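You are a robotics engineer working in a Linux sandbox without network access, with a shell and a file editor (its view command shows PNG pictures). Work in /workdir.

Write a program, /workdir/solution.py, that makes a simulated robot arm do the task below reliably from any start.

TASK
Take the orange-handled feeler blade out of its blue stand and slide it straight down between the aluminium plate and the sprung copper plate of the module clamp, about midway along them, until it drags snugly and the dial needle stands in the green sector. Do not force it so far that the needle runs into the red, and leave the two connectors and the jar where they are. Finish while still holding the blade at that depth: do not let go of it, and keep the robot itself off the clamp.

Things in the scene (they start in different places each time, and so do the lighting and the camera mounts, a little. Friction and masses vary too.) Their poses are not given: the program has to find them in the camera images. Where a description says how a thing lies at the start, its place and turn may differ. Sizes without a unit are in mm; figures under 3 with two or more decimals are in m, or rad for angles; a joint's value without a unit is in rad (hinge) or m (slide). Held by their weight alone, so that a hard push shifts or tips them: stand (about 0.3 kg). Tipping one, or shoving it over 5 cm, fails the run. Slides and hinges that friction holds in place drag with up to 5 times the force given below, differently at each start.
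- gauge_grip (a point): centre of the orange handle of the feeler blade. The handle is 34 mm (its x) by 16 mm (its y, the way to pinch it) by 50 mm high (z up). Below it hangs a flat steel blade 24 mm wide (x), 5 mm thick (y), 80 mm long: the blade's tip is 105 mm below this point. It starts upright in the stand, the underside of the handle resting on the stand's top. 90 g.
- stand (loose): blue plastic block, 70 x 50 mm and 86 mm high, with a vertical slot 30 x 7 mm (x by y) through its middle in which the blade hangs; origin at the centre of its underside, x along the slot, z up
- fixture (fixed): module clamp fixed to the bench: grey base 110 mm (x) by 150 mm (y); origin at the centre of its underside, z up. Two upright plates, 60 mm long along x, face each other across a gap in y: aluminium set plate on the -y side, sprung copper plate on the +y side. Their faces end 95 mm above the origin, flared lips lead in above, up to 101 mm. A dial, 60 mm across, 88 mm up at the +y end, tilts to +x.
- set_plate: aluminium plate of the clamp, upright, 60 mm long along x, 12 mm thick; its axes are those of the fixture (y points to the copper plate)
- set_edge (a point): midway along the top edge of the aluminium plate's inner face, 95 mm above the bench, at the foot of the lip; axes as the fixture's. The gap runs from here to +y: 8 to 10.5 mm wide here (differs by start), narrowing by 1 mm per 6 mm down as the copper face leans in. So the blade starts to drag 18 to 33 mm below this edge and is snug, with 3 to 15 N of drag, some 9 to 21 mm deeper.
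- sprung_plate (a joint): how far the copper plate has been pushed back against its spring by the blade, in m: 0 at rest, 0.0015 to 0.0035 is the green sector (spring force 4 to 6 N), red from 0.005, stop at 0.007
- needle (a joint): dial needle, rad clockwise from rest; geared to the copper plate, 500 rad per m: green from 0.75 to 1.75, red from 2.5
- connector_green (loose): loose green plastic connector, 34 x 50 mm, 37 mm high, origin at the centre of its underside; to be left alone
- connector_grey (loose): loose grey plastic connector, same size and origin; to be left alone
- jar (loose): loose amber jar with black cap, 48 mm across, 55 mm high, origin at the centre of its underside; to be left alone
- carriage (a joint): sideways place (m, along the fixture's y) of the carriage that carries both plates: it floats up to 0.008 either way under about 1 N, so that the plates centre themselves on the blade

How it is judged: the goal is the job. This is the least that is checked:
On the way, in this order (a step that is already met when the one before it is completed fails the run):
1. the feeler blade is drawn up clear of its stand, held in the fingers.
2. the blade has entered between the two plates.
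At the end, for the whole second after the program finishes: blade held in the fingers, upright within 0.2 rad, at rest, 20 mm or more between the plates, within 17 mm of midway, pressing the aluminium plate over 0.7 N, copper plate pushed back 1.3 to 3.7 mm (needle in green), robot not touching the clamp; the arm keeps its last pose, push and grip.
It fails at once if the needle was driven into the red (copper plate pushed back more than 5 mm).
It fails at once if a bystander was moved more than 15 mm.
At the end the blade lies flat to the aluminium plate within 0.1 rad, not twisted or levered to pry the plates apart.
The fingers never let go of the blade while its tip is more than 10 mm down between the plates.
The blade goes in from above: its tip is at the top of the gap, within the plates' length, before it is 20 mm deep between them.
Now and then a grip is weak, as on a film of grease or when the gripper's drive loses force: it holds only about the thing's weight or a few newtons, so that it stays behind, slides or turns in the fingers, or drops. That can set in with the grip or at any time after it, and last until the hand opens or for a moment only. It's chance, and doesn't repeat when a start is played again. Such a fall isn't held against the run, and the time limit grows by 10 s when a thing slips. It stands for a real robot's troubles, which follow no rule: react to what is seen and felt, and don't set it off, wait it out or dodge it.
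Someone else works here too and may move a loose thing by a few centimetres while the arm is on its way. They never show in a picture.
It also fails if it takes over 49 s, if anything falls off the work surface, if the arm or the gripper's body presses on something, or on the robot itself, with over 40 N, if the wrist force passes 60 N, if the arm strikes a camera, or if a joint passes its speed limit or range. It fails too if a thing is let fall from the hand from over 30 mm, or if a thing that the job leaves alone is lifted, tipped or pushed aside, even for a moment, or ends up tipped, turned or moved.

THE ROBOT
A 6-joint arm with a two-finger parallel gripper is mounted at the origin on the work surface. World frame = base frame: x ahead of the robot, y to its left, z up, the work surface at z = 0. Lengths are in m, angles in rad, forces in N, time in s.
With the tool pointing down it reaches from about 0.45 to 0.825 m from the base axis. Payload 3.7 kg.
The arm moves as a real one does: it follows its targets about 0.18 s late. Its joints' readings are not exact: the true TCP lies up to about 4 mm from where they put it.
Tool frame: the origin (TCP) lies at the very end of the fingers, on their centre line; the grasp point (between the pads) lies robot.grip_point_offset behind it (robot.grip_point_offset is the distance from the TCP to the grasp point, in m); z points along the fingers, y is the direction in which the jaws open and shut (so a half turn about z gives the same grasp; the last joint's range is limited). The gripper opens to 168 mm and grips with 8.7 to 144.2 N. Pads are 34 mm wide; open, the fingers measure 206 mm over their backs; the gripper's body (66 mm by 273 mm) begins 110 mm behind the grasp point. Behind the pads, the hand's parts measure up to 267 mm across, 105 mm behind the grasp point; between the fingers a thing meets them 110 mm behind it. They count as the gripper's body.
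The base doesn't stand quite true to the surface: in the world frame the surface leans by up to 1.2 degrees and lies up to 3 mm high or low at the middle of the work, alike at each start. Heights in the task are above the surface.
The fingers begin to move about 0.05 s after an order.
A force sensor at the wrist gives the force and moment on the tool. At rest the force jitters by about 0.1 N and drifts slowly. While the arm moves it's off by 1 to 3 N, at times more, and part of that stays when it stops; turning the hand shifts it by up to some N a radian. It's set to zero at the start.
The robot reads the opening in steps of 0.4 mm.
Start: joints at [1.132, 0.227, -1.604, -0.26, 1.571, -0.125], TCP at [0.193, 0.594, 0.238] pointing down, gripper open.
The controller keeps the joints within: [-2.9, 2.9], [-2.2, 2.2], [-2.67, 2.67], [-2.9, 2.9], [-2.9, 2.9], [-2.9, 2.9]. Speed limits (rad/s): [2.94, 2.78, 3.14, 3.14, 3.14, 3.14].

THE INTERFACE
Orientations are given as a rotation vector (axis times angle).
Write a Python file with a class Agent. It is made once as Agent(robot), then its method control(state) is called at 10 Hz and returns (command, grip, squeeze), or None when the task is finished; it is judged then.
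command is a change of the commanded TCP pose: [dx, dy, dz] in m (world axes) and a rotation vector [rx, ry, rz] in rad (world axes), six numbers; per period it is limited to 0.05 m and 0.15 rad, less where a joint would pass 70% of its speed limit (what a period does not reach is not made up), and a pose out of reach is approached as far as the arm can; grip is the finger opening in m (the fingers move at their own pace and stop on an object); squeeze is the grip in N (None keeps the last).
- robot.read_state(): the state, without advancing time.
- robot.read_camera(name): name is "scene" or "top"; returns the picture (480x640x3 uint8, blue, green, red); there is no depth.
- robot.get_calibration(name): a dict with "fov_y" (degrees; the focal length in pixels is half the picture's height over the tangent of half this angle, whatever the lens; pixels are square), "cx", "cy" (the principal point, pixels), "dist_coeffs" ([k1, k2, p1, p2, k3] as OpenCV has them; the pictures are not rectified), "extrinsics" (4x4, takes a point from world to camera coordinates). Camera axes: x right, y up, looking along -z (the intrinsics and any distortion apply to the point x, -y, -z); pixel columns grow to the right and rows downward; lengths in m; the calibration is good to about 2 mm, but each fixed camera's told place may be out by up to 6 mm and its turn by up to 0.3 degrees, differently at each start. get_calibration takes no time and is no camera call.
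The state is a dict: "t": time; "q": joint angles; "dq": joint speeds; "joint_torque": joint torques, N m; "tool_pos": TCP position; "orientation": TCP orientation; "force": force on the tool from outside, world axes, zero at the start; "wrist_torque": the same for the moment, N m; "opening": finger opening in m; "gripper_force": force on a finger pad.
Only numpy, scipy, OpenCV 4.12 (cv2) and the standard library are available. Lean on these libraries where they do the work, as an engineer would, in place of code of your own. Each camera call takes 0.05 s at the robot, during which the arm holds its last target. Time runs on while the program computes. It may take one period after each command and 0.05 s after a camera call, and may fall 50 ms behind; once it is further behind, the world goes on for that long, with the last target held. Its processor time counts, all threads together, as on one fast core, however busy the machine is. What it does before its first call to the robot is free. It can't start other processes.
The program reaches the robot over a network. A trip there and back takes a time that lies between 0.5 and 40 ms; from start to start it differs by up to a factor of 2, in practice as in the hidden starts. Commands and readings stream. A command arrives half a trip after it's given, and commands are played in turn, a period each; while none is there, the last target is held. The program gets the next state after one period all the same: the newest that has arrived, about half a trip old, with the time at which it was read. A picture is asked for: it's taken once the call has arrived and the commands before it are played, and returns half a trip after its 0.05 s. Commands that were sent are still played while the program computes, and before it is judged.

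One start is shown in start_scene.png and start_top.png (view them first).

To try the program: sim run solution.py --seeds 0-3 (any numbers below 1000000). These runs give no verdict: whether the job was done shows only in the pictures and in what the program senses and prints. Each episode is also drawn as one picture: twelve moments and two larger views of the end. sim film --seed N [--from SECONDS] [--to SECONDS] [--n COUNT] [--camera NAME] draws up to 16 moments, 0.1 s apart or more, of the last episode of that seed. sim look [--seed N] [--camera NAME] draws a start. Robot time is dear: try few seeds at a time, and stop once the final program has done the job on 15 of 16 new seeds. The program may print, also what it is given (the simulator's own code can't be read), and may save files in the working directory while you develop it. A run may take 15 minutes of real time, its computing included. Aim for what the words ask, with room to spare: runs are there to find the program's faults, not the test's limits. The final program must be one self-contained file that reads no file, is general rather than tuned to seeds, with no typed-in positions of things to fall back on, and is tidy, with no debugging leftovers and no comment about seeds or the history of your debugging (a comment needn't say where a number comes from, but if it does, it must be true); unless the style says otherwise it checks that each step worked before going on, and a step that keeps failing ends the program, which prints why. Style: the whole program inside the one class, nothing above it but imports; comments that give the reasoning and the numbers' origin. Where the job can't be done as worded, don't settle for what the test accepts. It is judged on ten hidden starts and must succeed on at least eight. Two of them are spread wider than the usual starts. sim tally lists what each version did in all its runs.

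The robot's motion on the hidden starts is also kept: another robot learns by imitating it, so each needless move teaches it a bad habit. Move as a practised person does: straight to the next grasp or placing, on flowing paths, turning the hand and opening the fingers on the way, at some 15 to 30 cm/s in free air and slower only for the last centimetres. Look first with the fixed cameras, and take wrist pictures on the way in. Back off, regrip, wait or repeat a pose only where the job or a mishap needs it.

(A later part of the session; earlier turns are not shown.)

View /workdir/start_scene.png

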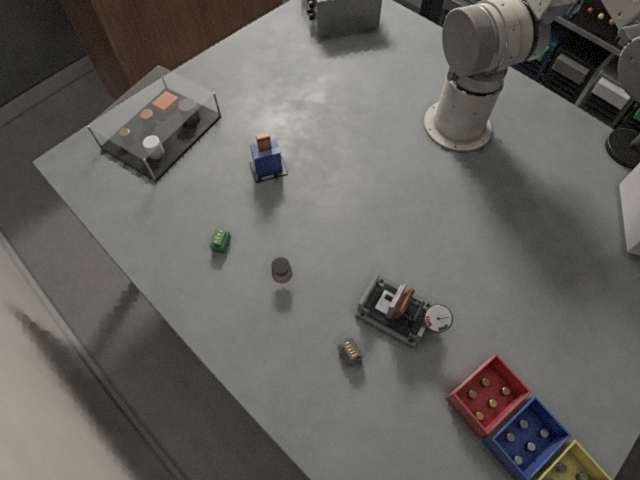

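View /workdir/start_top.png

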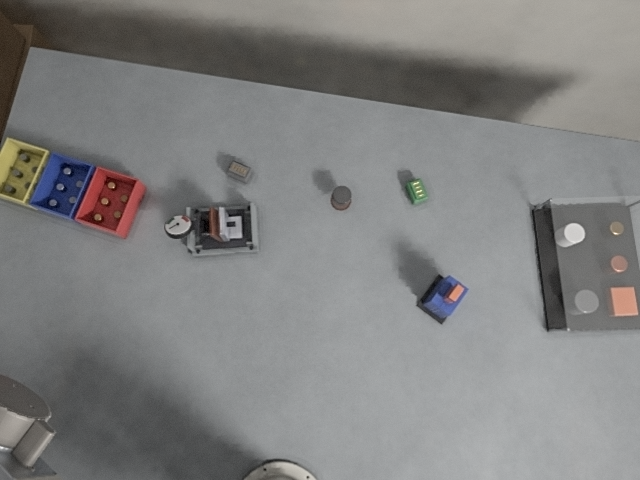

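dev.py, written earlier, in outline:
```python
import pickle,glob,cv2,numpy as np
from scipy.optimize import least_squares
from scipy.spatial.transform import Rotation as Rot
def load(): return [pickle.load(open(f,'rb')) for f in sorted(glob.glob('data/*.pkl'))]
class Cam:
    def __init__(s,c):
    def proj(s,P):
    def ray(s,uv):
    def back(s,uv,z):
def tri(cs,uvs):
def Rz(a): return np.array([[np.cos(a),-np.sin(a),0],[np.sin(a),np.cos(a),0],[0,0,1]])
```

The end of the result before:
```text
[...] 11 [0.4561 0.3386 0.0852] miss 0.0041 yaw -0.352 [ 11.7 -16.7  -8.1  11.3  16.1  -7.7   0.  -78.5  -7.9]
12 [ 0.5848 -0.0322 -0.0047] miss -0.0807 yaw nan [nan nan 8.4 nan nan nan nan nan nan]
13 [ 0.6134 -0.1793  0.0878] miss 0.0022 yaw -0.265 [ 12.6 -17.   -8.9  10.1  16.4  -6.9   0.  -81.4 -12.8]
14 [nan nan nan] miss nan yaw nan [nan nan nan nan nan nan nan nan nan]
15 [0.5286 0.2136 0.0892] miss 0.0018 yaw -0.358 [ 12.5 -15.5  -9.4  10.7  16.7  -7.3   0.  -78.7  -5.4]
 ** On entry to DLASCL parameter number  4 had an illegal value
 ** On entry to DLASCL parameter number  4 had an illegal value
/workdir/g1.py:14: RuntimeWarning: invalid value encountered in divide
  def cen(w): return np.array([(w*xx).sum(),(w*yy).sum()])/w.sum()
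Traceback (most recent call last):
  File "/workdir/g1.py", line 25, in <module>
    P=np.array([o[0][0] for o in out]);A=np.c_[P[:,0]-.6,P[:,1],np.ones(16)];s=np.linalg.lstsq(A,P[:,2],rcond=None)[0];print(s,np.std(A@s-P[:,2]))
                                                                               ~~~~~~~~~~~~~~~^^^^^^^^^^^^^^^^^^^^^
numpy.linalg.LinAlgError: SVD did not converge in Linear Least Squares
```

```bash
cd /workdir; cat > g2.py <<'E'
from dev import *
D=load(); out=pickle.load(open('g1.pk','rb'))
good=[1,2,3,4,5,6,8,9,10,11,13,15]
xs=np.arange(-70,70,.4)/1000; ys=np.arange(-170,40,.4)/1000
X,Y=np.meshgrid(xs,ys,indexing='ij'); X=X[::-1];Y=Y[:,::-1]
IM={(i,k):np.mean(D[i][n],0).astype(np.float32) for i in good for k,n in enumerate(('top','scene'))}
C={(i,k):Cam(D[i][n+'_cal']) for i in good for k,n in enumerate(('top','scene'))}
yaw={i:np.arctan2(*(out[i][0][2]-out[i][0][1])[[1,0]])-np.pi/2-.05 for i in good}
def ortho(i,k,z,a,st=1):
    o=C[i,k].back(out[i][2][k][0],.088); o[2]=0
    P=np.stack([X,Y,X*0+z],-1)[::st,::st]@Rz(a).T+o
    return samp(IM[i,k],C[i,k].proj(P))
def hp(a): g=np.log(a.mean(2)+10); return cv2.GaussianBlur(g,(0,0),1)-cv2.GaussianBlur(g,(0,0),5)
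for it in range(5):
    M=np.mean([hp(ortho(i,k,.018,yaw[i],3)) for i in good for k in(0,1)],0)
    for i in good:
        c=yaw[i]+np.linspace(-.06,.06,31)
        yaw[i]=c[np.argmax([sum((hp(ortho(i,k,.018,a,3))*M)[:,50:].sum() for k in (0,1)) for a in c])]
print(yaw); pickle.dump(yaw,open('yaw.pk','wb'))
o=[]
for z in (.005,.012,.02,.03,.045,.06,.075,.088,.095,.101,.0,.038):
    m=np.mean([ortho(i,k,z,yaw[i]) for i in good for k in(0,1)],0); m=np.clip(m*1.7-30,0,255).astype(np.uint8)
    for y in range(-160,40,20): cv2.putText(m,str(y),(int((40-y)/.4)-10,345),0,.35,(0,255,255)); cv2.line(m,(int((40-y)/.4),325),(int((40-y)/.4),333),(0,255,255))
    for x in range(-60,70,20): cv2.putText(m,str(x),(10,int((70-x)/.4)+3),0,.35,(0,255,255)); cv2.line(m,(0,int((70-x)/.4)),(8,int((70-x)/.4)),(0,255,255))
    cv2.putText(m,str(z),(50,20),0,.6,(0,0,255)); o.append(m)
cv2.imwrite('pics/sweep.png',np.vstack([np.hstack(o[r*3:r*3+3]) for r in range(4)]))
E
python3 g2.py
```

View /workdir/pics/sweep.png

```text
{1: np.float64(0.1813200648743929), 2: np.float64(-0.49604998643317955), 3: np.float64(-0.5112844752725558), 4: np.float64(-0.43631514968803364), 5: np.float64(-0.10685705717796347), 6: np.float64(-0.2657845507212717), 8: np.float64(0.050612282062174385), 9: np.float64(0.046743098001060364), 10: np.float64(-0.4595042599321304), 11: np.float64(-0.5573204333769586), 13: np.float64(-0.4291724570896367), 15: np.float64(-0.5374983518496046)}
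/workdir/g2.py:13: RuntimeWarning: invalid value encountered in log
  def hp(a): g=np.log(a.mean(2)+10); return cv2.GaussianBlur(g,(0,0),1)-cv2.GaussianBlur(g,(0,0),5)
```

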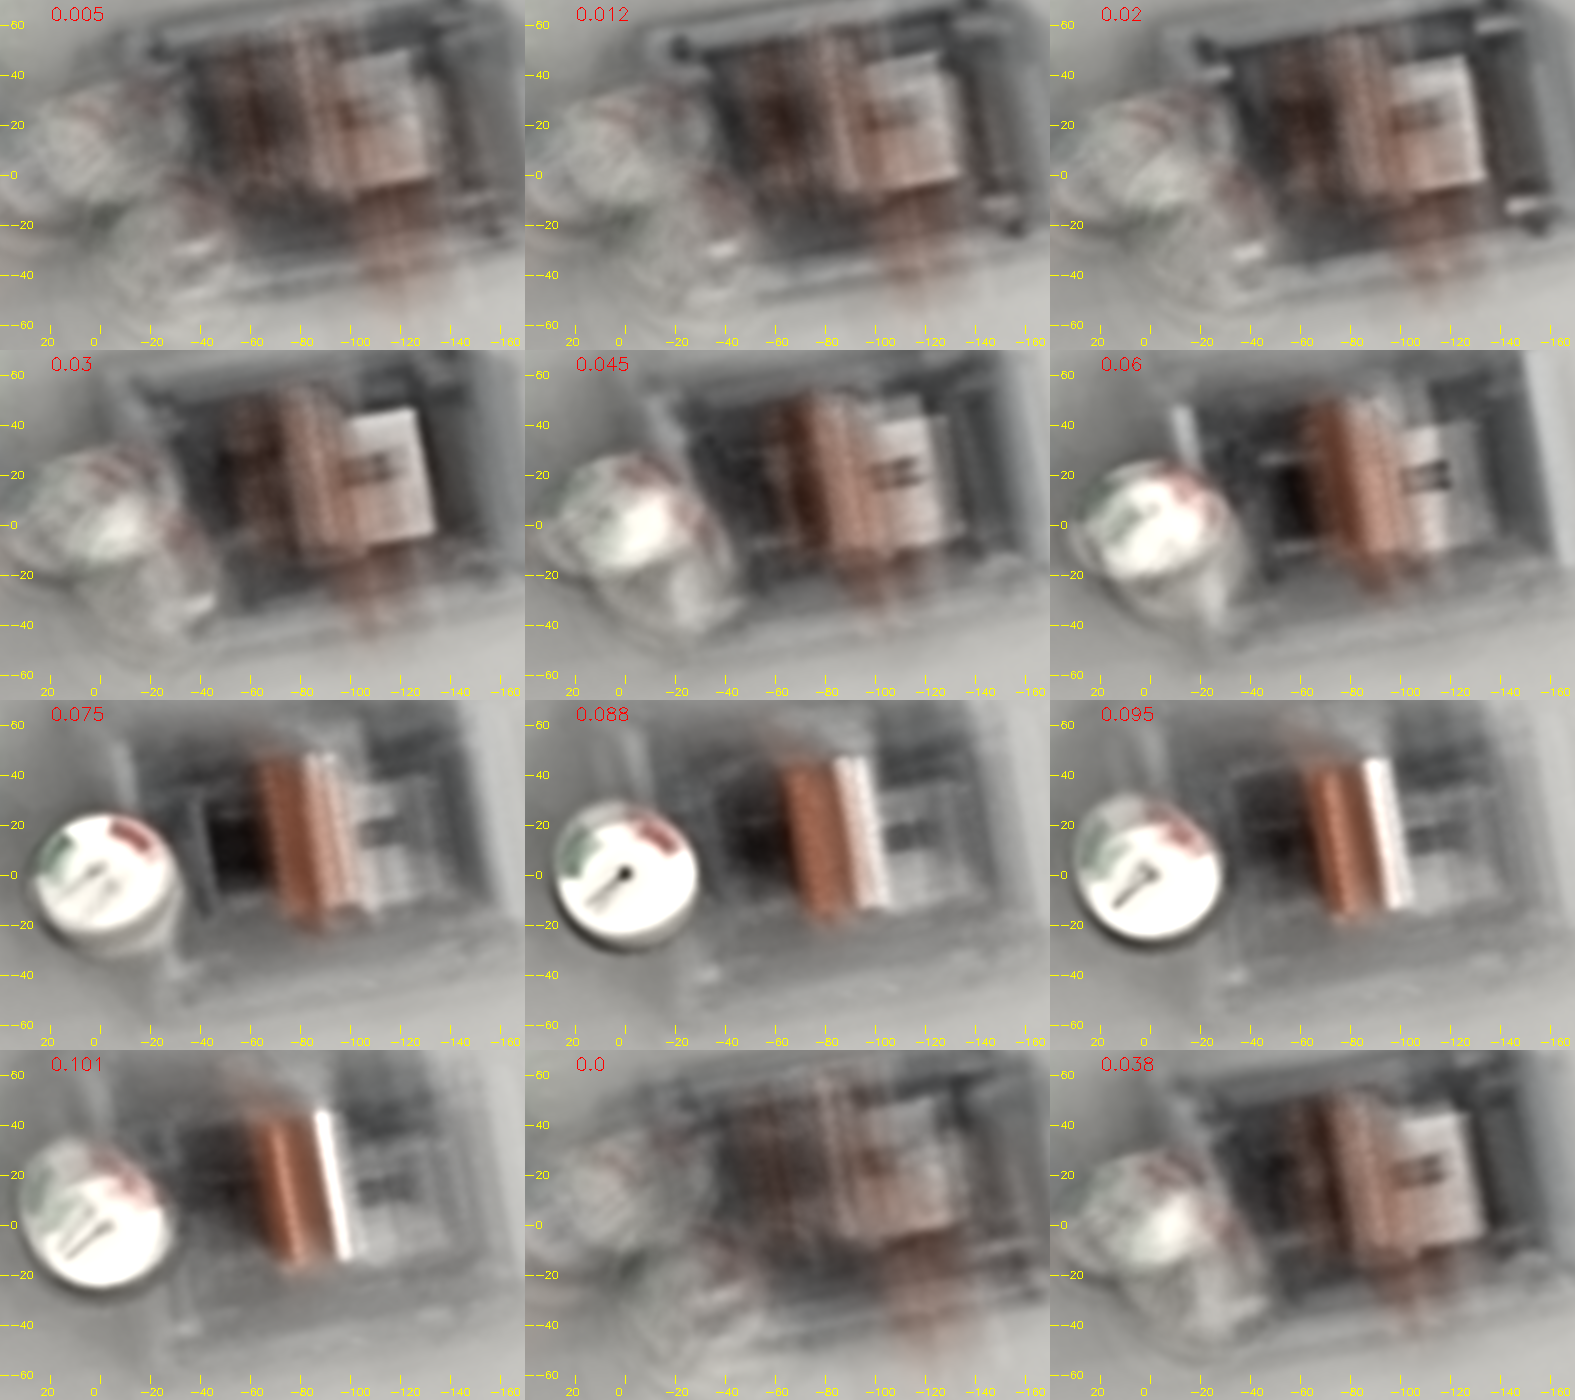

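```bash
cd /workdir; sed -i 's/np.log(a.mean(2)+10)/np.log(np.maximum(a.mean(2),0)+10)/; s/np.pi\/2-.05/np.pi\/2+.02/' g2.py; python3 g2.py
```

View /workdir/pics/sweep.png

```text
{1: np.float64(0.4353200648743929), 2: np.float64(-0.24604998643317957), 3: np.float64(-0.2612844752725558), 4: np.float64(-0.09031514968803367), 5: np.float64(0.14714294282203652), 6: np.float64(-0.015784550721271745), 8: np.float64(0.3046122820621744), 9: np.float64(0.29674309800106036), 10: np.float64(-0.20550425993213045), 11: np.float64(-0.3033204333769586), 13: np.float64(-0.17917245708963672), 15: np.float64(-0.2874983518496046)}
```

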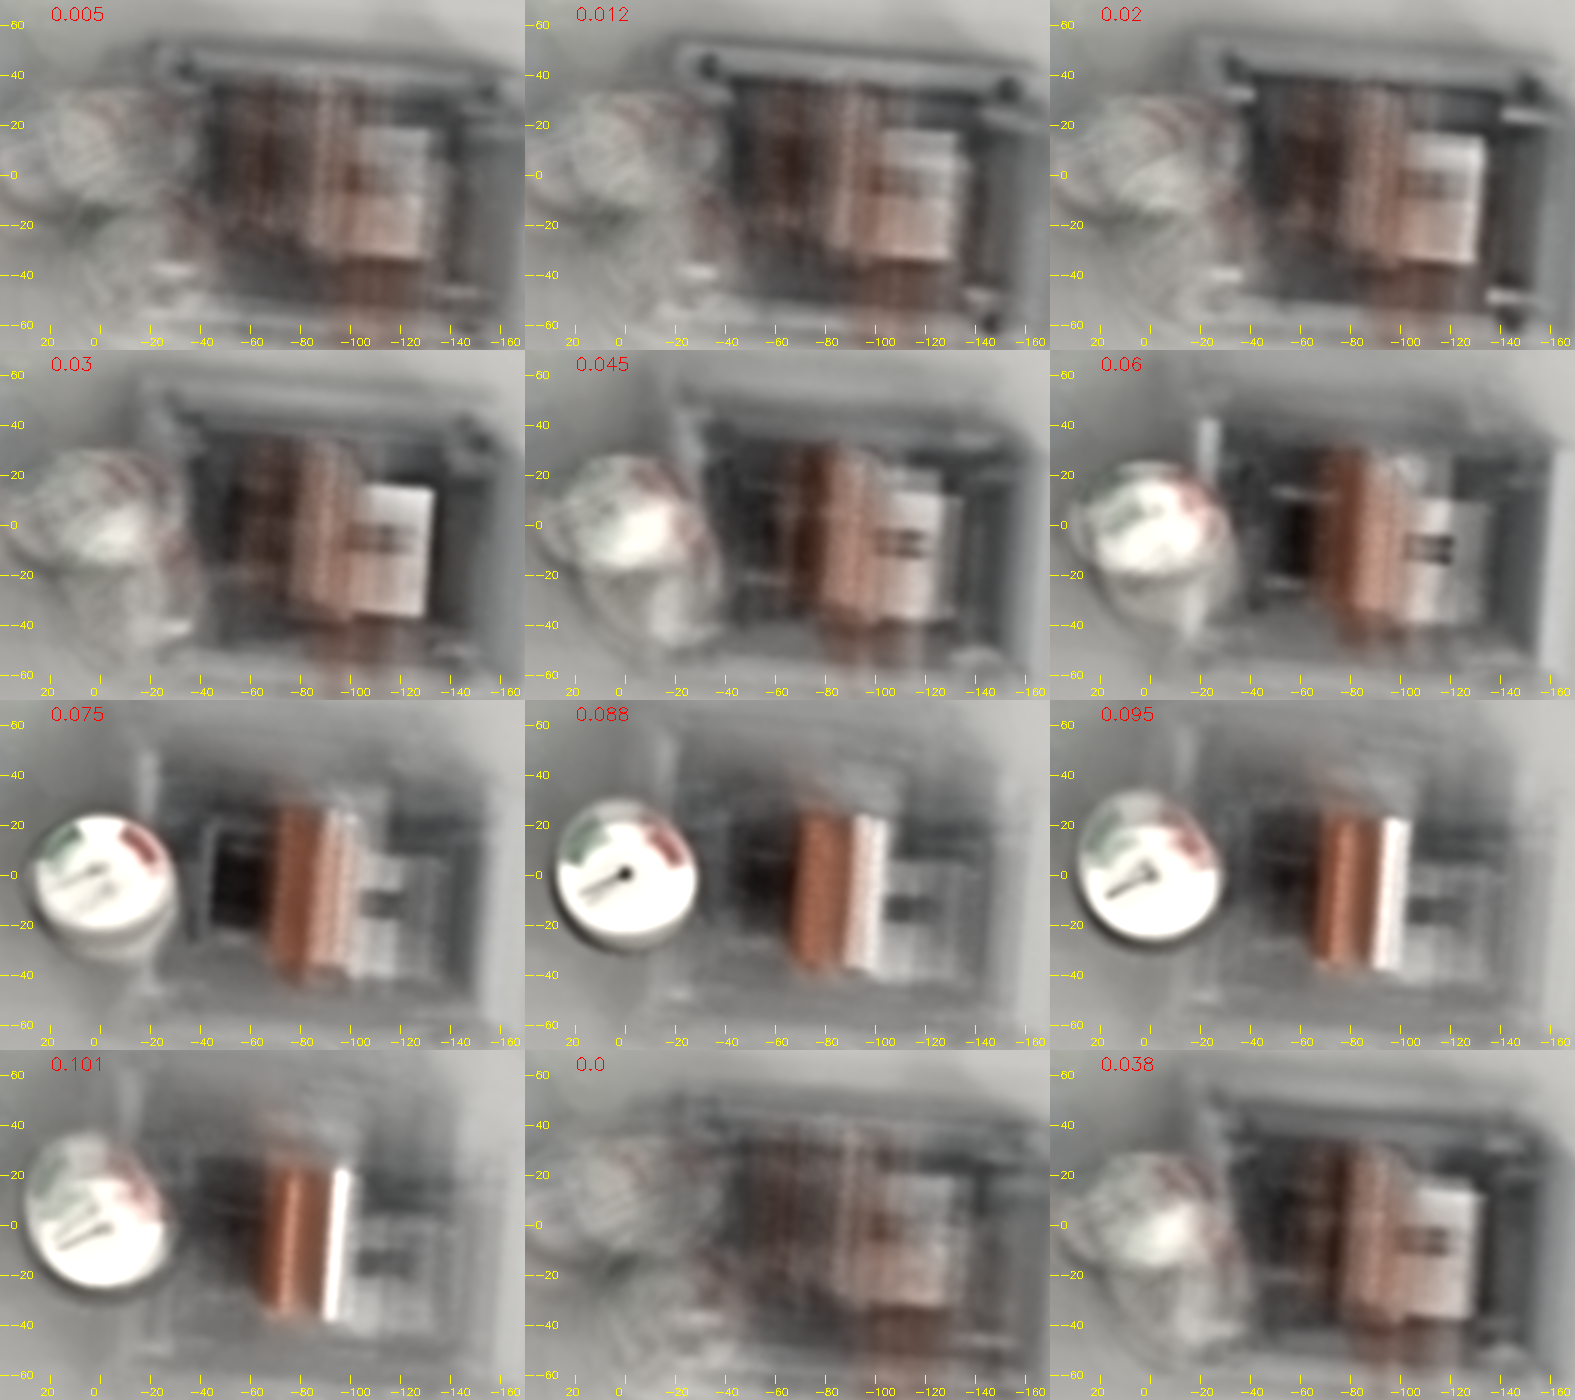

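```bash
cd /workdir; cat >> g2.py <<'E'
for i in good: yaw[i]-=.066
pickle.dump(yaw,open('yaw.pk','wb'))
o=[]
for z in (.012,.024,.060,.097,.101,.105):
    m=np.mean([ortho(i,k,z,yaw[i]) for i in good for k in(0,1)],0); m=np.clip(m*1.45-20,0,255).astype(np.uint8); m=cv2.resize(m,None,fx=1.6,fy=1.6,interpolation=cv2.INTER_CUBIC)
    for y in range(-160,40,10): cv2.putText(m,str(y),(int((40-y)/.25)-14,555),0,.35,(0,255,255))
    for x in range(-60,70,10): cv2.putText(m,str(x),(10,int((70-x)/.25)+3),0,.35,(0,255,255))
    m[40::40,40::40]=(0,255,0);m[41::40,40::40]=(0,255,0)
    cv2.putText(m,str(z),(50,20),0,.6,(0,0,255)); o.append(m)
cv2.imwrite('pics/sweep.png',np.vstack([np.hstack(o[r*2:r*2+2]) for r in range(3)]))
E
python3 g2.py >/dev/null
```

View /workdir/pics/sweep.png

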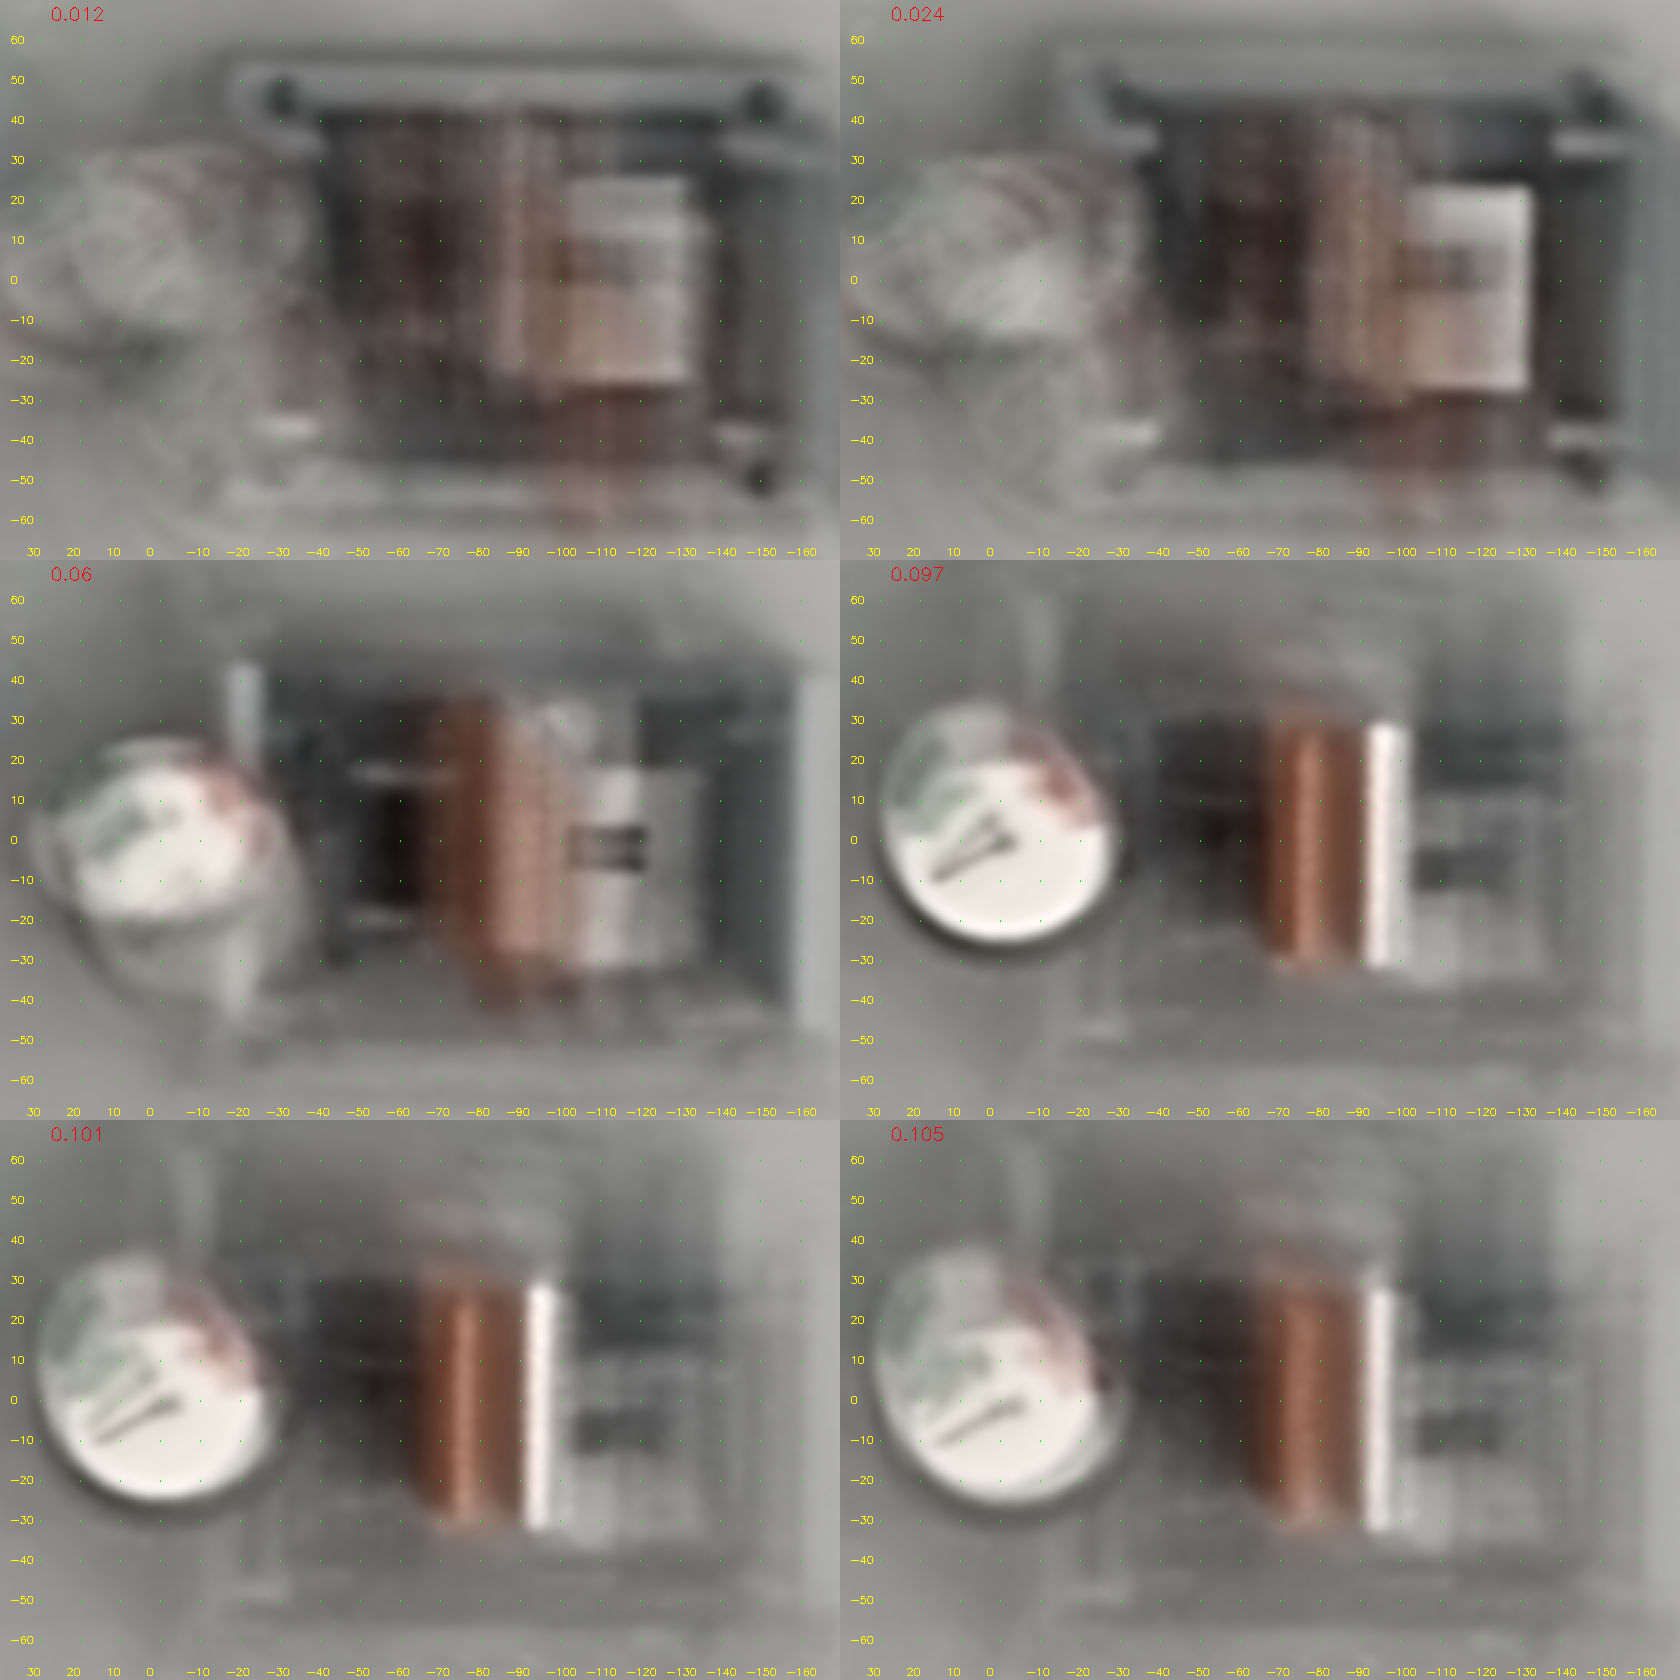

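```bash
cd /workdir; cat > p1.py <<'E'
import cv2
import numpy as np
from scipy.optimize import least_squares
from scipy.spatial.transform import Rotation


class Agent:
    HUB = np.array([0.0015, 0.0865, 0.088])
    DIAL_TILT = 0.52
    NEEDLE_REST = -0.6

    class Camera:
        def __init__(self, cal):
            self.f = 240 / np.tan(np.radians(cal["fov_y"]) / 2)
            self.K = np.array([[self.f, 0, cal["cx"]], [0, self.f, cal["cy"]], [0, 0, 1]])
            self.dist = np.asarray(cal["dist_coeffs"], float)
            pose = np.diag([1, -1, -1, 1]) @ np.asarray(cal["extrinsics"])
            self.R = pose[:3, :3]
            self.origin = -self.R.T @ pose[:3, 3]

        def project(self, points):
            p = (points - self.origin) @ self.R.T
            x, y = p[..., 0] / p[..., 2], p[..., 1] / p[..., 2]
            k1, k2, p1, p2, k3 = self.dist
            r = x * x + y * y
            s = 1 + r * (k1 + r * (k2 + r * k3))
            u = x * s + 2 * p1 * x * y + p2 * (r + 2 * x * x)
            v = y * s + 2 * p2 * x * y + p1 * (r + 2 * y * y)
            return np.stack([u, v], -1) * self.f + self.K[:2, 2]

        def locate(self, pixel, z):
            xy = cv2.undistortPoints(np.reshape(pixel, (1, 1, 2)).astype(float), self.K, self.dist)
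            ray = np.append(xy, 1) @ self.R
            return self.origin + ray * (z - self.origin[2]) / ray[2]

        def sample(self, image, points):
            uv = self.project(points).astype(np.float32)
            flat = uv.reshape(-1, uv.shape[-2], 2)
            out = cv2.remap(image, flat, None, cv2.INTER_LINEAR, borderMode=cv2.BORDER_REPLICATE)
            return out.reshape(uv.shape[:-1] + image.shape[2:])

    @staticmethod
    def turn(yaw):
        c, s = np.cos(yaw), np.sin(yaw)
        return np.array([[c, -s, 0], [s, c, 0], [0, 0, 1]])

    @staticmethod
    def box(dx, dy, z0, z1):
        return np.array([[x * dx / 2, y * dy / 2, z] for x in (-1, 1) for y in (-1, 1) for z in (z0, z1)])

    @staticmethod
    def colours(image):
        bgr = image.astype(np.float32)
        bench = np.median(bgr[120:360:8, 160:480:8].reshape(-1, 3), axis=0)
        b, g, r = cv2.split(bgr / bench)
        total = b + r + 0.25
        return {"grey": (b + g + r) / 3, "warm": (r - b) / total, "green": (g - r) / total,
                "blue": np.clip(((b - np.maximum(r,g)) / total - 0.03) / 0.07, 0, 1),
                "orange": np.clip(((r - np.maximum(b,g)) / total - 0.03) / 0.08, 0, 1)}

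    @staticmethod
    def cover(corners, pixels, grow=0.0):
        hull = corners[cv2.convexHull(corners.astype(np.float32), returnPoints=False)[:, 0]]
        edge = np.roll(hull, -1, 0) - hull
        normal = edge[:, ::-1] * [1, -1] / np.linalg.norm(edge, axis=1)[:, None]
        outside = (normal @ pixels.T - (normal * hull).sum(1)[:, None]).max(0)
        return 0.5 - 0.5 * np.tanh(outside - grow)

    @staticmethod
    def blobs(mask, least, most):
        _, _, stats, centres = cv2.connectedComponentsWithStats(mask.astype(np.uint8))
        return [c for s, c in zip(stats[1:], centres[1:]) if least <= s[cv2.CC_STAT_AREA] <= most]

    @staticmethod
    def window(centre, half):
        u, v = np.round(centre).astype(int)
        uu, vv = np.meshgrid(np.arange(max(u - half, 0), min(u + half, 640)), np.arange(max(v - half, 0), min(v + half, 480)))
        return np.stack([uu.ravel(), vv.ravel()], 1)

    def find_stand(self, cam, col):
        a = np.linspace(0, 2 * np.pi, 24, endpoint=False)
        ring = np.stack([0.023 * np.cos(a), 0.023 * np.sin(a), 0 * a - 0.03], 1)
        spots = [cam.locate(c, 0.116) for c in self.blobs(col["orange"] > 0.7, 40, 900)]
        blue = [cam.sample(col["blue"], p + ring).mean() for p in spots]
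        p = spots[np.argmax(blue)]
        return self.fit_stand(cam, col, p, np.arange(0, np.pi, np.pi / 8)), np.sort(blue)[-2:]

    def fit_stand(self, cam, col, guess, yaws):
        px = self.window(cam.project(np.array([guess[0], guess[1], 0.06])), 36)
        blue, orange = (col[k][px[:, 1], px[:, 0]] for k in ("blue", "orange"))
        block, handle = self.box(0.07, 0.05, 0.005, 0.086), self.box(0.034, 0.016, 0.086, 0.136)
        def residual(p):
            b, h = (self.cover(cam.project(c @ self.turn(p[2]).T + [p[0], p[1], 0]), px, g) for c, g in ((block, p[3]), (handle, p[4])))
            return np.r_[b * (1 - h) - blue, h - orange]
        p = min(([guess[0], guess[1], a, 0, 0] for a in yaws), key=lambda p: np.sum(residual(p) ** 2))
        fit = least_squares(residual, p, x_scale=[0.002, 0.002, 0.1,1,1], ftol=1e-3, max_nfev=12)
        return np.r_[fit.x, fit.cost]

    def dial_points(self, radius, angle):
        radius, angle = np.broadcast_arrays(radius, angle)
        down = radius * np.sin(angle + self.NEEDLE_REST)
        return np.stack([down * np.cos(self.DIAL_TILT), radius * np.cos(angle + self.NEEDLE_REST), -down * np.sin(self.DIAL_TILT)], -1)

    def find_clamp(self, cam, col):
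        g = col["grey"]
        spot = np.minimum(cv2.blur(g, (15, 15)) / cv2.blur(g, (41, 41)) - 1, 0.3) + cv2.GaussianBlur(g, (0, 0), 3) - cv2.GaussianBlur(g, (0, 0), 1.0)
        peak = (spot == cv2.dilate(spot, np.ones((7, 7)))) & (cv2.blur(g,(11,11)) > 0.9)
        vs, us = np.nonzero(peak)
        order = np.argsort(-spot[vs, us])[:40]
        yaws = np.arange(-np.pi, np.pi, 0.1)
        turns = np.array([self.turn(a).T for a in yaws])
        face = self.dial_points(0.012, np.linspace(0.8, 5.5, 12))
        red = self.dial_points(0.021, np.linspace(2.7, 3.3, 4))
        green = self.dial_points(0.021, np.linspace(0.95, 1.55, 4))
        copper = np.array([[x, 0.008, 0.095] for x in np.linspace(-0.025, 0.025, 6)]) - self.HUB
        found = []
        for k in order:
            hub = cam.locate((us[k], vs[k]), self.HUB[2])
            look = lambda key, pts: cam.sample(col[key], pts @ turns + hub)
            white = look("grey", face).min(1)
            cues = np.array([white / g[vs[k], us[k]] - 1, -4 * look("green", red).mean(1), 8 * look("green", green).mean(1), 4 * look("warm", copper).mean(1)])
            score = np.clip(cues, 0, 1).prod(0) ** 0.25
            found.append((score.max(), hub, yaws[score.argmax()], cues[:, score.argmax()], list(order).index(k)))
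        found.sort(key=lambda f: -f[0])
        return found[0], found[1][0]
E
cat > t1.py <<'E'
from dev import *
import time
from p1 import Agent
cv2.setNumThreads(1)
A=Agent(); D=load(); Y=pickle.load(open('yaw.pk','rb'))
for i,d in enumerate(D):
  for n in('top','scene'):
    c=A.Camera(d[n+'_cal']);t=time.time();col=A.colours(d[n][0]);t1=time.time();s=A.find_stand(c,col);t2=time.time();f=A.find_clamp(c,col)
    print(i,n[0],*s,'| %.2f'%f[0][0],f[0][1][:2],'%.2f %.2f'%(f[0][2],Y.get(i,9)),f[0][3].round(2),f[0][4],'%.2f'%f[1],(np.diff([t,t1,t2,time.time()])*1e3).astype(int))
E
python3 t1.py
```

```text
0 t [ 0.556  -0.2318  0.2708  0.3995 -0.6197 50.7634] [0.     0.6666] | 0.58 [0.5949 0.1611] -0.44 9.00 [3.72 0.48 0.31 0.78] 0 0.10 [ 9 21 14]
0 s [ 0.5422 -0.2369  0.2956 -0.227  -0.6868 23.5462] [0.     0.6917] | 0.49 [0.5827 0.1583] -0.34 9.00 [1.63 0.42 0.2  0.67] 0 0.12 [ 5 12 13]
1 t [ 0.6488  0.1804  2.691   0.6787 -0.8005 55.7971] [0.     0.6826] | 0.67 [ 0.5133 -0.0203] 0.36 0.37 [2.18 0.51 0.5  0.8 ] 1 0.23 [ 2 14 13]
1 s [ 0.6573  0.1741  2.681   0.4878 -0.9005 46.1264] [0.     0.6678] | 0.60 [ 0.5194 -0.0253] 0.36 0.37 [1.27 0.4  0.43 0.75] 0 0.14 [ 2 15 13]
2 t [ 0.4881 -0.0657 -0.1505  0.9393 -0.413  29.3595] [0.2942 0.8557] | 0.58 [0.6428 0.2497] -0.34 -0.31 [3.61 0.52 0.3  0.71] 1 0.10 [ 3 14 13]
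2 s [ 0.482  -0.0575 -0.1507  0.4923 -0.7563 30.9685] [0.     0.6909] | 0.59 [0.6346 0.2535] -0.24 -0.31 [2.04 0.46 0.36 0.72] 1 0.17 [ 4 15 13]
3 t [ 0.6053 -0.2928 -0.125   0.1282 -0.8433 61.927 ] [0.2113 0.7082] | 0.58 [0.6124 0.3025] -0.34 -0.33 [3.05 0.57 0.28 0.72] 0 0.07 [ 3 15 14]
3 s [ 0.6067 -0.2941  2.9632 -0.6087 -0.8497 23.7775] [0.     0.6938] | 0.61 [0.6106 0.3042] -0.24 -0.33 [1.62 0.63 0.3  0.75] 0 0.13 [ 5 13 13]
4 t [ 0.6133  0.0388  2.4441  1.1591 -0.4487 47.5953] [0.3398 0.8116] | 0.65 [ 0.488  -0.1621] -0.14 -0.16 [1.67 0.51 0.42 0.81] 0 0.16 [ 3 15 15]
4 s [ 0.6161  0.0384  2.4884  0.2459 -0.6583 22.0689] [0.     0.7054] | 0.49 [ 0.4866 -0.167 ] -0.04 -0.16 [1.27 0.32 0.26 0.7 ] 4 0.09 [ 6 13 13]
5 t [ 0.5569  0.0908  2.3673  0.9348  0.0555 58.8345] [0.     0.7275] | 0.60 [0.5278 0.0102] 0.06 0.08 [2.95 0.51 0.39 0.66] 0 0.08 [ 3 13 13]
5 s [ 0.5592  0.095   2.3671  0.9688 -0.2896 38.924 ] [0.     0.6775] | 0.53 [0.5257 0.015 ] 0.16 0.08 [1.42 0.35 0.29 0.74] 1 0.05 [ 5 12 13]
6 t [ 0.5565 -0.1879  0.0785 -0.22   -0.8002 29.4654] [0.     0.7857] | 0.54 [0.5391 0.2311] -0.14 -0.08 [3.72 0.44 0.32 0.62] 0 0.00 [ 3 13 13]
6 s [ 0.5613 -0.1847  0.1141  0.4529 -0.5065 24.1471] [0.0873 0.6864] | 0.53 [0.5444 0.2334] -0.04 -0.08 [0.97 0.47 0.25 0.69] 1 0.16 [ 4 13 13]
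7 t [ 0.5519  0.1615  0.1041  1.0167 -0.4833 48.568 ] [0.     0.8524] | 0.62 [ 0.4178 -0.138 ] -0.24 9.00 [2.71 0.44 0.43 0.77] 1 0.16 [ 3 15 13]
7 s [ 0.5505  0.1654  0.1355  0.278  -0.796  34.0489] [0.     0.7995] | 0.33 [ 0.4105 -0.1353] -0.14 9.00 [0.8  0.29 0.14 0.37] 0 0.03 [ 5 11 13]
8 t [ 0.6448 -0.2313  2.9042  0.1843 -0.4381 48.7971] [0.     0.7678] | 0.64 [0.4555 0.2389] 0.26 0.24 [5.   0.67 0.33 0.77] 1 0.19 [ 3 14 13]
8 s [ 0.6481 -0.2293  2.9016 -0.5054 -0.5062 21.928 ] [0.     0.6812] | 0.52 [0.4609 0.2404] 0.26 0.24 [1.62 0.55 0.26 0.5 ] 0 0.03 [ 4 13 13]
9 t [ 0.4779  0.099   0.4678  1.5858  0.2183 40.0463] [0.2733 0.854 ] | 0.63 [0.549  0.0168] 0.26 0.23 [4.06 0.61 0.39 0.67] 0 0.05 [ 3 14 13]
9 s [ 0.4714  0.1023  0.4978  0.7269 -0.433  32.2634] [0.     0.8486] | 0.54 [0.5397 0.0192] 0.36 0.23 [0.96 0.41 0.31 0.68] 2 0.09 [ 4 14 12]
10 t [ 0.5595 -0.231   0.4011  0.3408 -0.4168 37.0246] [0.    0.669] | 0.54 [0.5116 0.1451] -0.24 -0.27 [3.75 0.4  0.33 0.63] 0 0.07 [ 3 11 13]
10 s [ 0.56   -0.228   0.4534 -0.5311 -0.8817 25.9537] [0.     0.6831] | 0.53 [0.5128 0.151 ] -0.24 -0.27 [1.07 0.41 0.28 0.67] 1 0.04 [ 4 11 13]
11 t [ 0.5395 -0.1831  2.3567  1.6363 -0.2273 46.6164] [0.     0.8723] | 0.65 [0.4554 0.3386] -0.34 -0.37 [4.59 0.59 0.37 0.81] 0 0.07 [ 3 12 13]
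11 s [ 0.5441 -0.1848  2.4085  0.6917 -0.8221 30.0799] [0.     0.7059] | 0.60 [0.4584 0.338 ] -0.34 -0.37 [2.04 0.53 0.32 0.76] 0 0.06 [ 5 11 13]
12 t [ 0.5495  0.2758  2.4707  1.3079  0.2443 43.3767] [0.     0.6623] | 0.57 [0.6155 0.0445] -0.24 9.00 [2.44 0.49 0.36 0.62] 0 0.12 [ 3 14 14]
12 s [ 0.5456  0.2742  2.4875  0.7838 -0.7187 48.9307] [0.    0.683] | 0.55 [0.6063 0.0405] -0.04 9.00 [1.22 0.49 0.24 0.75] 1 0.08 [ 5 16 13]
13 t [ 0.4538  0.2397 -0.088   1.4111 -0.0447 51.022 ] [0.     0.7922] | 0.63 [ 0.6122 -0.1792] -0.24 -0.25 [2.35 0.64 0.29 0.82] 0 0.04 [ 3 14 13]
13 s [ 0.4599  0.2388 -0.0303  0.5182 -0.762  44.5014] [0.    0.793] | 0.48 [ 0.6145 -0.1796] -0.24 -0.25 [1.1  0.45 0.12 0.96] 2 0.04 [ 5 13 13]
14 t [ 0.6644  0.1975  0.6604  1.5574 -0.2142 44.4212] [0.2947 0.8481] | 0.58 [0.5922 0.0239] 0.26 9.00 [2.09 0.49 0.37 0.64] 1 0.13 [ 3 16 13]
14 s [ 0.6675  0.1975  0.6932  0.0891 -0.7513 42.7353] [0.     0.8495] | 0.38 [0.5953 0.0224] 0.46 9.00 [0.81 0.31 0.18 0.47] 3 0.06 [ 5 15 13]
15 t [ 0.4916 -0.1558  2.6978  0.6527 -0.6522 28.6979] [0.     0.8458] | 0.56 [0.5288 0.2141] -0.34 -0.35 [3.33 0.57 0.29 0.61] 0 0.07 [ 3 11 13]
15 s [ 0.4924 -0.1515  2.6278 -0.7252 -1.1283 27.6479] [0.     0.6102] | 0.59 [0.529  0.2119] -0.24 -0.35 [1.6  0.52 0.3  0.8 ] 0 0.12 [ 5 20 13]
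/workdir/p1.py:121: RuntimeWarning: divide by zero encountered in divide
  cues = np.array([white / g[vs[k], us[k]] - 1, -4 * look("green", red).mean(1), 8 * look("green", green).mean(1), 4 * look("warm", copper).mean(1)])
/workdir/p1.py:121: RuntimeWarning: invalid value encountered in divide
  cues = np.array([white / g[vs[k], us[k]] - 1, -4 * look("green", red).mean(1), 8 * look("green", green).mean(1), 4 * look("warm", copper).mean(1)])
```

```bash
cd /workdir; sed -i 's|white / g\[vs\[k\], us\[k\]\] - 1|white / (g[vs[k], us[k]] + 0.05) - 1|' p1.py; cat >> p1.py <<'E'

    def centre_hub(self, cam, grey, hub):
        pixel = cam.project(hub)
        smooth = cv2.GaussianBlur(grey, (0, 0), 0.6)
        for _ in range(2):
            px = self.window(pixel, 9)
            value, reach = smooth[px[:, 1], px[:, 0]], np.linalg.norm(px - pixel, axis=1)
            weight = np.clip(0.6 - value / np.median(value[reach < 8]), 0, 1) * (reach < 3.5) + 1e-6*(reach<3.5)
            pixel = weight @ px / weight.sum()
        return cam.locate(pixel, hub[2])

    def yaw_scores(self, cam, col, hub, yaws):
        turns = np.array([self.turn(a).T for a in yaws])
        score = 0
        for key, a, b, step in (
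                ("grey", (0.046, -0.05, 0.024), (0.046, 0.04, 0.024), (0.002, 0, 0)),
                ("grey", (0.0255, -0.044, 0.024), (0.0255, -0.02, 0.024), (-0.002, 0, 0)),
                ("grey", (0, -0.046, 0.024), (0.024, -0.046, 0.024), (0, 0.002, 0)),
                ("grey", (0.047, -0.0645, 0.012), (0.047, -0.0625, 0.012), None),
                ("warm", (0.03, 0.005, 0.095), (0.03, 0.015, 0.095), (-0.003, 0, 0))):
            for side in ([1, 1, 1], [-1, 1, 1]):
                line = np.linspace(a, b, 12)
                at = lambda d: cam.sample(col[key], ((line + d) * side - self.HUB) @ turns + hub).mean(1)
                if step is None:
                    contrast = (at([0.005,0,0]) + at([-0.005,0,0]))/2 - at(0)
                else:
                    contrast = at(np.array(step)) - at(-np.array(step))
                score = score + np.tanh(contrast * (2 if key == "grey" else 4))
        return score

    def needle(self, cam, grey, hub, yaw):
        angles = np.arange(-0.5, 3.6, 0.025)
        pts = self.dial_points(np.linspace(0.006, 0.016, 8), angles[:, None]) @ self.turn(yaw).T + hub
        profile = cam.sample(grey, pts).mean(1)
        profile = cv2.GaussianBlur(profile, (0, 0), 2).ravel()
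        return angles[profile.argmin()], 1 - profile.min() / np.median(profile)
E
cat > t2.py <<'E'
from dev import *
from p1 import Agent
A=Agent(); D=load(); Y=pickle.load(open('yaw.pk','rb'));H=[]
for i,d in enumerate(D):
  o=[];S=0;cs=[];hs=[]
  for n in('top','scene'):
    c=A.Camera(d[n+'_cal']);col=A.colours(d[n][0]);f=A.find_clamp(c,col)[0]
    hub=A.centre_hub(c,col['grey'],f[1])
    if n=='top': ys=f[2]+np.arange(-.2,.2,.004)
    s=A.yaw_scores(c,col,hub,ys);S=S+s
    o+=[ys[s.argmax()]]; cs.append((c,col,hub)); hs.append(c.project(hub))
  y=ys[S.argmax()]
  p,m=tri([Cam(d[n+'_cal']) for n in('top','scene')],hs);H.append(p)
  print(i,np.array(o)-y,'%.3f %.3f'%(y,Y.get(i,np.nan)-y),np.ravel([A.needle(c,col['grey'],h,y) for c,col,h in cs]),p,'%.4f'%m)
P=np.array(H);M=np.c_[P[:,0]-.6,P[:,1],np.ones(len(P))];s=np.linalg.lstsq(M,P[:,2],rcond=None)[0];print(s,np.std(M@s-P[:,2]),np.std(P[:,2]))
E
python3 t2.py
```

```text
0 [ 0.004 -0.004] -0.386 nan [0.05   0.403  0.025  0.2738] [0.5907 0.1604 0.1049] -0.0041
1 [0.004 0.088] 0.358 0.011 [ 0.      0.2892 -0.05    0.2707] [ 0.5155 -0.0232  0.0839] 0.0087
2 [ 0.004 -0.004] -0.322 0.010 [ 0.      0.3561 -0.025   0.2908] [0.6386 0.2515 0.095 ] -0.0074
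3 [-0.004  0.   ] -0.334 0.006 [ 0.075   0.3153 -0.05    0.3157] [0.6118 0.3031 0.0864] -0.0027
4 [-0.004  0.152] -0.170 0.013 [0.     0.3867 0.     0.2858] [ 0.4878 -0.1639  0.0909] 0.0036
5 [ 0.    -0.004] 0.070 0.011 [0.     0.3477 0.     0.2925] [0.5261 0.0118 0.0857] -0.0036
6 [0.004 0.   ] -0.094 0.012 [0.     0.3537 0.025  0.2493] [0.5415 0.2318 0.0803] 0.0018
7 [-0.004  0.008] -0.210 nan [0.025  0.3252 0.075  0.2929] [ 0.4161 -0.1343  0.0948] -0.0065
8 [ 0.028 -0.016] 0.218 0.020 [-0.025   0.3734 -0.05    0.2786] [0.4563 0.2403 0.0813] 0.0013
9 [0.004 0.076] 0.222 0.008 [-0.025   0.2824 -0.075   0.2285] [0.5453 0.0199 0.0966] -0.0065
10 [0.    0.004] -0.282 0.010 [ 0.      0.3704 -0.075   0.2905] [0.5109 0.1476 0.0818] -0.0043
11 [ 0.004 -0.012] -0.378 0.008 [-0.05    0.3287 -0.075   0.3664] [0.4561 0.3386 0.0851] 0.0041
12 [-0.008  0.06 ] -0.178 nan [0.025  0.3182 0.05   0.2796] [0.612  0.0444 0.0999] -0.0022
13 [-0.008  0.004] -0.250 0.004 [ 0.      0.3537 -0.1     0.2729] [ 0.6134 -0.1794  0.0875] 0.0022
14 [0.004 0.   ] 0.286 nan [-0.025   0.3205 -0.05    0.2574] [0.5941 0.0222 0.0859] 0.0014
15 [0. 0.] -0.362 0.008 [-0.025   0.2684  0.      0.2688] [0.5286 0.2136 0.0893] 0.0018
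[ 0.0374 -0.0101  0.0925] 0.00629235474282441 0.006865716504989529
```

```bash
cd /workdir; mkdir -p log; cp p1.py probe.py; cat >> probe.py <<'E'

    def __init__(self, robot):
        cv2.setNumThreads(1)
        self.robot = robot
        self.cams = {n: self.Camera(robot.get_calibration(n)) for n in ("top", "scene")}
        self.log = {"cal": {n: robot.get_calibration(n) for n in self.cams}, "st": [], "im": []}
        self.grip, self.squeeze = 0.055, 20
        self.steps = self.job(); self.tag=''
    def snap(self, n):
        im = self.robot.read_camera(n); self.log["im"].append((n, self.tag, self.robot.read_state(), im)); return self.colours(im)
    def control(self, state):
        self.state = state
        if not self.log["st"]:
            self.pos = state["tool_pos"].copy(); self.rot = Rotation.from_rotvec(state["orientation"])
            m=self.rot.as_matrix(); self.yaw=np.arctan2(m[1,0],m[0,0])
        self.log["st"].append((self.tag, state, self.pos.copy()))
        try: pos, yaw = next(self.steps)
        except StopIteration:
            import pickle
            pickle.dump(self.log, open("/workdir/log/p_%d.pkl" % (1e5*abs(self.cams["top"].origin[0])), "wb")); print(int(1e5*abs(self.cams["top"].origin[0]))); return None
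        rot = Rotation.from_euler("xz", [np.pi, yaw])
        cmd = np.r_[pos - self.pos, (rot * self.rot.inv()).as_rotvec()]
        self.pos, self.rot, self.yaw = pos.copy(), rot, yaw
        return cmd, self.grip, self.squeeze
    def go(self, p, yaw, T, wait=4):
        c = lambda p,y: np.array([np.hypot(p[0],p[1]), np.arctan2(p[1],p[0]), p[2], y])
        a, b = c(self.pos, self.yaw), c(p, yaw); n=int(T*10)
        for k in list(range(1,n+1))+[n]*wait:
            s=(1-np.cos(np.pi*k/n))/2; q=a+(b-a)*s
            yield np.array([q[0]*np.cos(q[1]),q[0]*np.sin(q[1]),q[2]]), q[3]
    def both(self,tag):
        self.tag=tag; self.snap('scene'); self.snap('top')
    def job(self):
        cols = {n: self.snap(n) for n in self.cams}
        st = [self.find_stand(c, cols[n])[0] for n, c in self.cams.items()]
        f = [self.find_clamp(c, cols[n])[0] for n, c in self.cams.items()]
        hubs = [self.centre_hub(c, cols[n]["grey"], g[1]) for (n, c), g in zip(self.cams.items(), f)]
        ys = f[0][2] + np.arange(-.2,.2,.004)
        fy = ys[sum(self.yaw_scores(c, cols[n], h, ys) for (n, c), h in zip(self.cams.items(), hubs)).argmax()]
        gap = np.mean(hubs,0) - self.turn(fy) @ self.HUB
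        sy = (st[0][2]+np.pi/2)%np.pi-np.pi/2; sp = np.mean(st,0)[:2]
        self.log.update(st0=st,hubs=hubs,fy=fy,gap=gap)
        yield from self.go(np.r_[sp,0.19], sy, 4); self.both('above')
        yield from self.go(np.r_[sp,0.15], sy, .6); self.both('near')
        yield from self.go(np.r_[sp,0.104], sy, .8); self.both('around')
        self.grip=0; self.squeeze=50
        yield from self.go(self.pos, sy, .8); self.both('closed')
        yield from self.go(np.r_[sp,0.215], sy, 1.2); self.both('lifted')
        yield from self.go(np.r_[gap[:2],0.215], fy, 2); self.both('over')
        self.tag='down'
        for k in range(80):
            yield self.pos-[0,0,.001], fy
            if k%4==3 and k>20:
                a=self.needle(self.cams['scene'],self.snap('scene')['grey'],hubs[1],fy)
                print(k,np.round(a,2),self.state['force']@self.turn(fy))
                if a[0]>1.0: break
        yield from self.go(self.pos, fy, .8); self.both('end')
E
sim run probe.py --seeds 0-3
```

```text
seed 0: ran (22.63 s, 0.07 s of it while the program computed)
  peaks (forces smoothed over 0.04 s; joint_speed as a share of its limit): {'wrist_N': 2.61, 'joint_speed': 0.29}
  printed:
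    23 [0.03 0.28] [ 2.37076713 -2.18141649 -1.00298086]
    27 [0.03 0.27] [ 2.56014491 -1.77797818 -0.7412867 ]
    31 [0.03 0.27] [ 2.32765737 -1.40703119 -1.2151557 ]
    35 [0.03 0.24] [ 2.57872138 -3.64548696 -0.17790124]
    39 [0.15 0.26] [ 2.80606574 -4.12965016 -0.16285142]
    43 [0.25 0.24] [ 2.76889097e+00 -4.58718888e+00 -2.76992115e-03]
    47 [0.28 0.23] [ 1.70131141 -4.15463369 -0.24291324]
    51 [0.3  0.23] [ 2.87312647 -4.28540795 -0.32351655]
    55 [0.35 0.23] [ 2.19862284 -4.05922305 -0.42168548]
    59 [0.5  0.25] [ 2.91790155 -4.72411977  0.41854509]
    63 [0.75 0.26] [ 2.92471987 -4.03319902  1.26839868]
    67 [1.03 0.25] [ 2.70832095 -3.87255301  2.12969485]
    33532
seed 1: ran (21.73 s, 0.07 s of it while the program computed)
  peaks (forces smoothed over 0.04 s; joint_speed as a share of its limit): {'wrist_N': 3.8, 'joint_speed': 0.32}
  printed:
    23 [-0.05  0.29] [-1.38817255 -0.1116196  -0.74649638]
    27 [-0.05  0.29] [-1.18594484  0.10761431 -0.82831883]
    31 [-0.05  0.32] [-1.40992497  0.15651791 -1.0825322 ]
    35 [-0.02  0.28] [-1.38170537 -1.793171   -0.16728073]
    39 [0.28 0.25] [-1.53381236 -2.36910423  0.10227157]
    43 [0.48 0.24] [-1.30902875 -3.23378024  0.26499187]
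    47 [0.65 0.23] [-0.74761427 -2.70063764  0.08443864]
    51 [0.68 0.23] [-1.31155618 -3.37570183  0.71339531]
    55 [0.88 0.15] [-1.36595644 -3.42207436  0.67770793]
    59 [1.13 0.18] [-1.42795082 -3.78913091  1.14972133]
    31791
seed 2: ran (23.1 s, 0.07 s of it while the program computed)
  peaks (forces smoothed over 0.04 s; joint_speed as a share of its limit): {'wrist_N': 3.09, 'joint_speed': 0.19}
  printed:
    23 [0.03 0.32] [-0.85440468 -1.94683326  0.53360207]
    27 [0.1  0.32] [-0.56540984 -1.86733869  2.27122167]
    31 [0.13 0.29] [-1.11520739 -1.22241279 -0.25913645]
    35 [0.18 0.3 ] [-0.35550644 -2.01946553 -0.40819208]
    39 [0.23 0.27] [-1.00698726 -2.41801908 -0.51325386]
    43 [0.25 0.28] [-0.47965195 -1.86063001 -0.6741078 ]
    47 [0.3  0.26] [-0.67952578 -2.22495256 -0.71308224]
    51 [0.35 0.28] [-0.14928124 -2.37851324 -0.05755769]
    55 [0.43 0.32] [-0.70309344 -2.51715213 -0.09411161]
    59 [0.6  0.39] [-0.71743308 -2.8371374   0.2152435 ]
    63 [0.75 0.4 ] [-0.70030401 -2.3870118   0.68920659]
    67 [0.9  0.48] [-0.48087661 -2.77056601  1.00305418]
    71 [1.03 0.33] [-0.51831043 -2.67901212  1.72832986]
    32937
seed 3: ran (21.72 s, 0.07 s of it while the program computed)
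  peaks (forces smoothed over 0.04 s; joint_speed as a share of its limit): {'wrist_N': 5.8, 'joint_speed': 0.28}
  printed:
    23 [-0.07  0.23] [-0.26985183  2.74224602 -1.32537931]
    27 [-0.12  0.25] [ 0.14020661  2.91965955 -0.94951533]
    31 [-0.12  0.23] [ 0.30439639  3.07424265 -0.70824246]
    35 [-0.12  0.25] [-0.13518634  2.6350986  -0.56534596]
    39 [-0.12  0.24] [-0.46348247  2.94528881 -1.24507306]
    43 [-0.12  0.25] [ 0.32976635  2.89683032 -1.06307728]
    47 [-0.12  0.24] [0.12386732 3.14682065 0.95183257]
    51 [0.28 0.29] [0.59211393 1.93211225 1.22514779]
    55 [0.68 0.26] [0.64184647 2.61842433 1.32232141]
    59 [1.03 0.26] [0.37165459 1.98164764 1.76718711]
    34240
seed 0 drawn, picture: /workdir/pics/film_20_0.png
seed 1 drawn, picture: /workdir/pics/film_20_1.png
seed 2 drawn, picture: /workdir/pics/film_20_2.png
seed 3 drawn, picture: /workdir/pics/film_20_3.png
4 run
```

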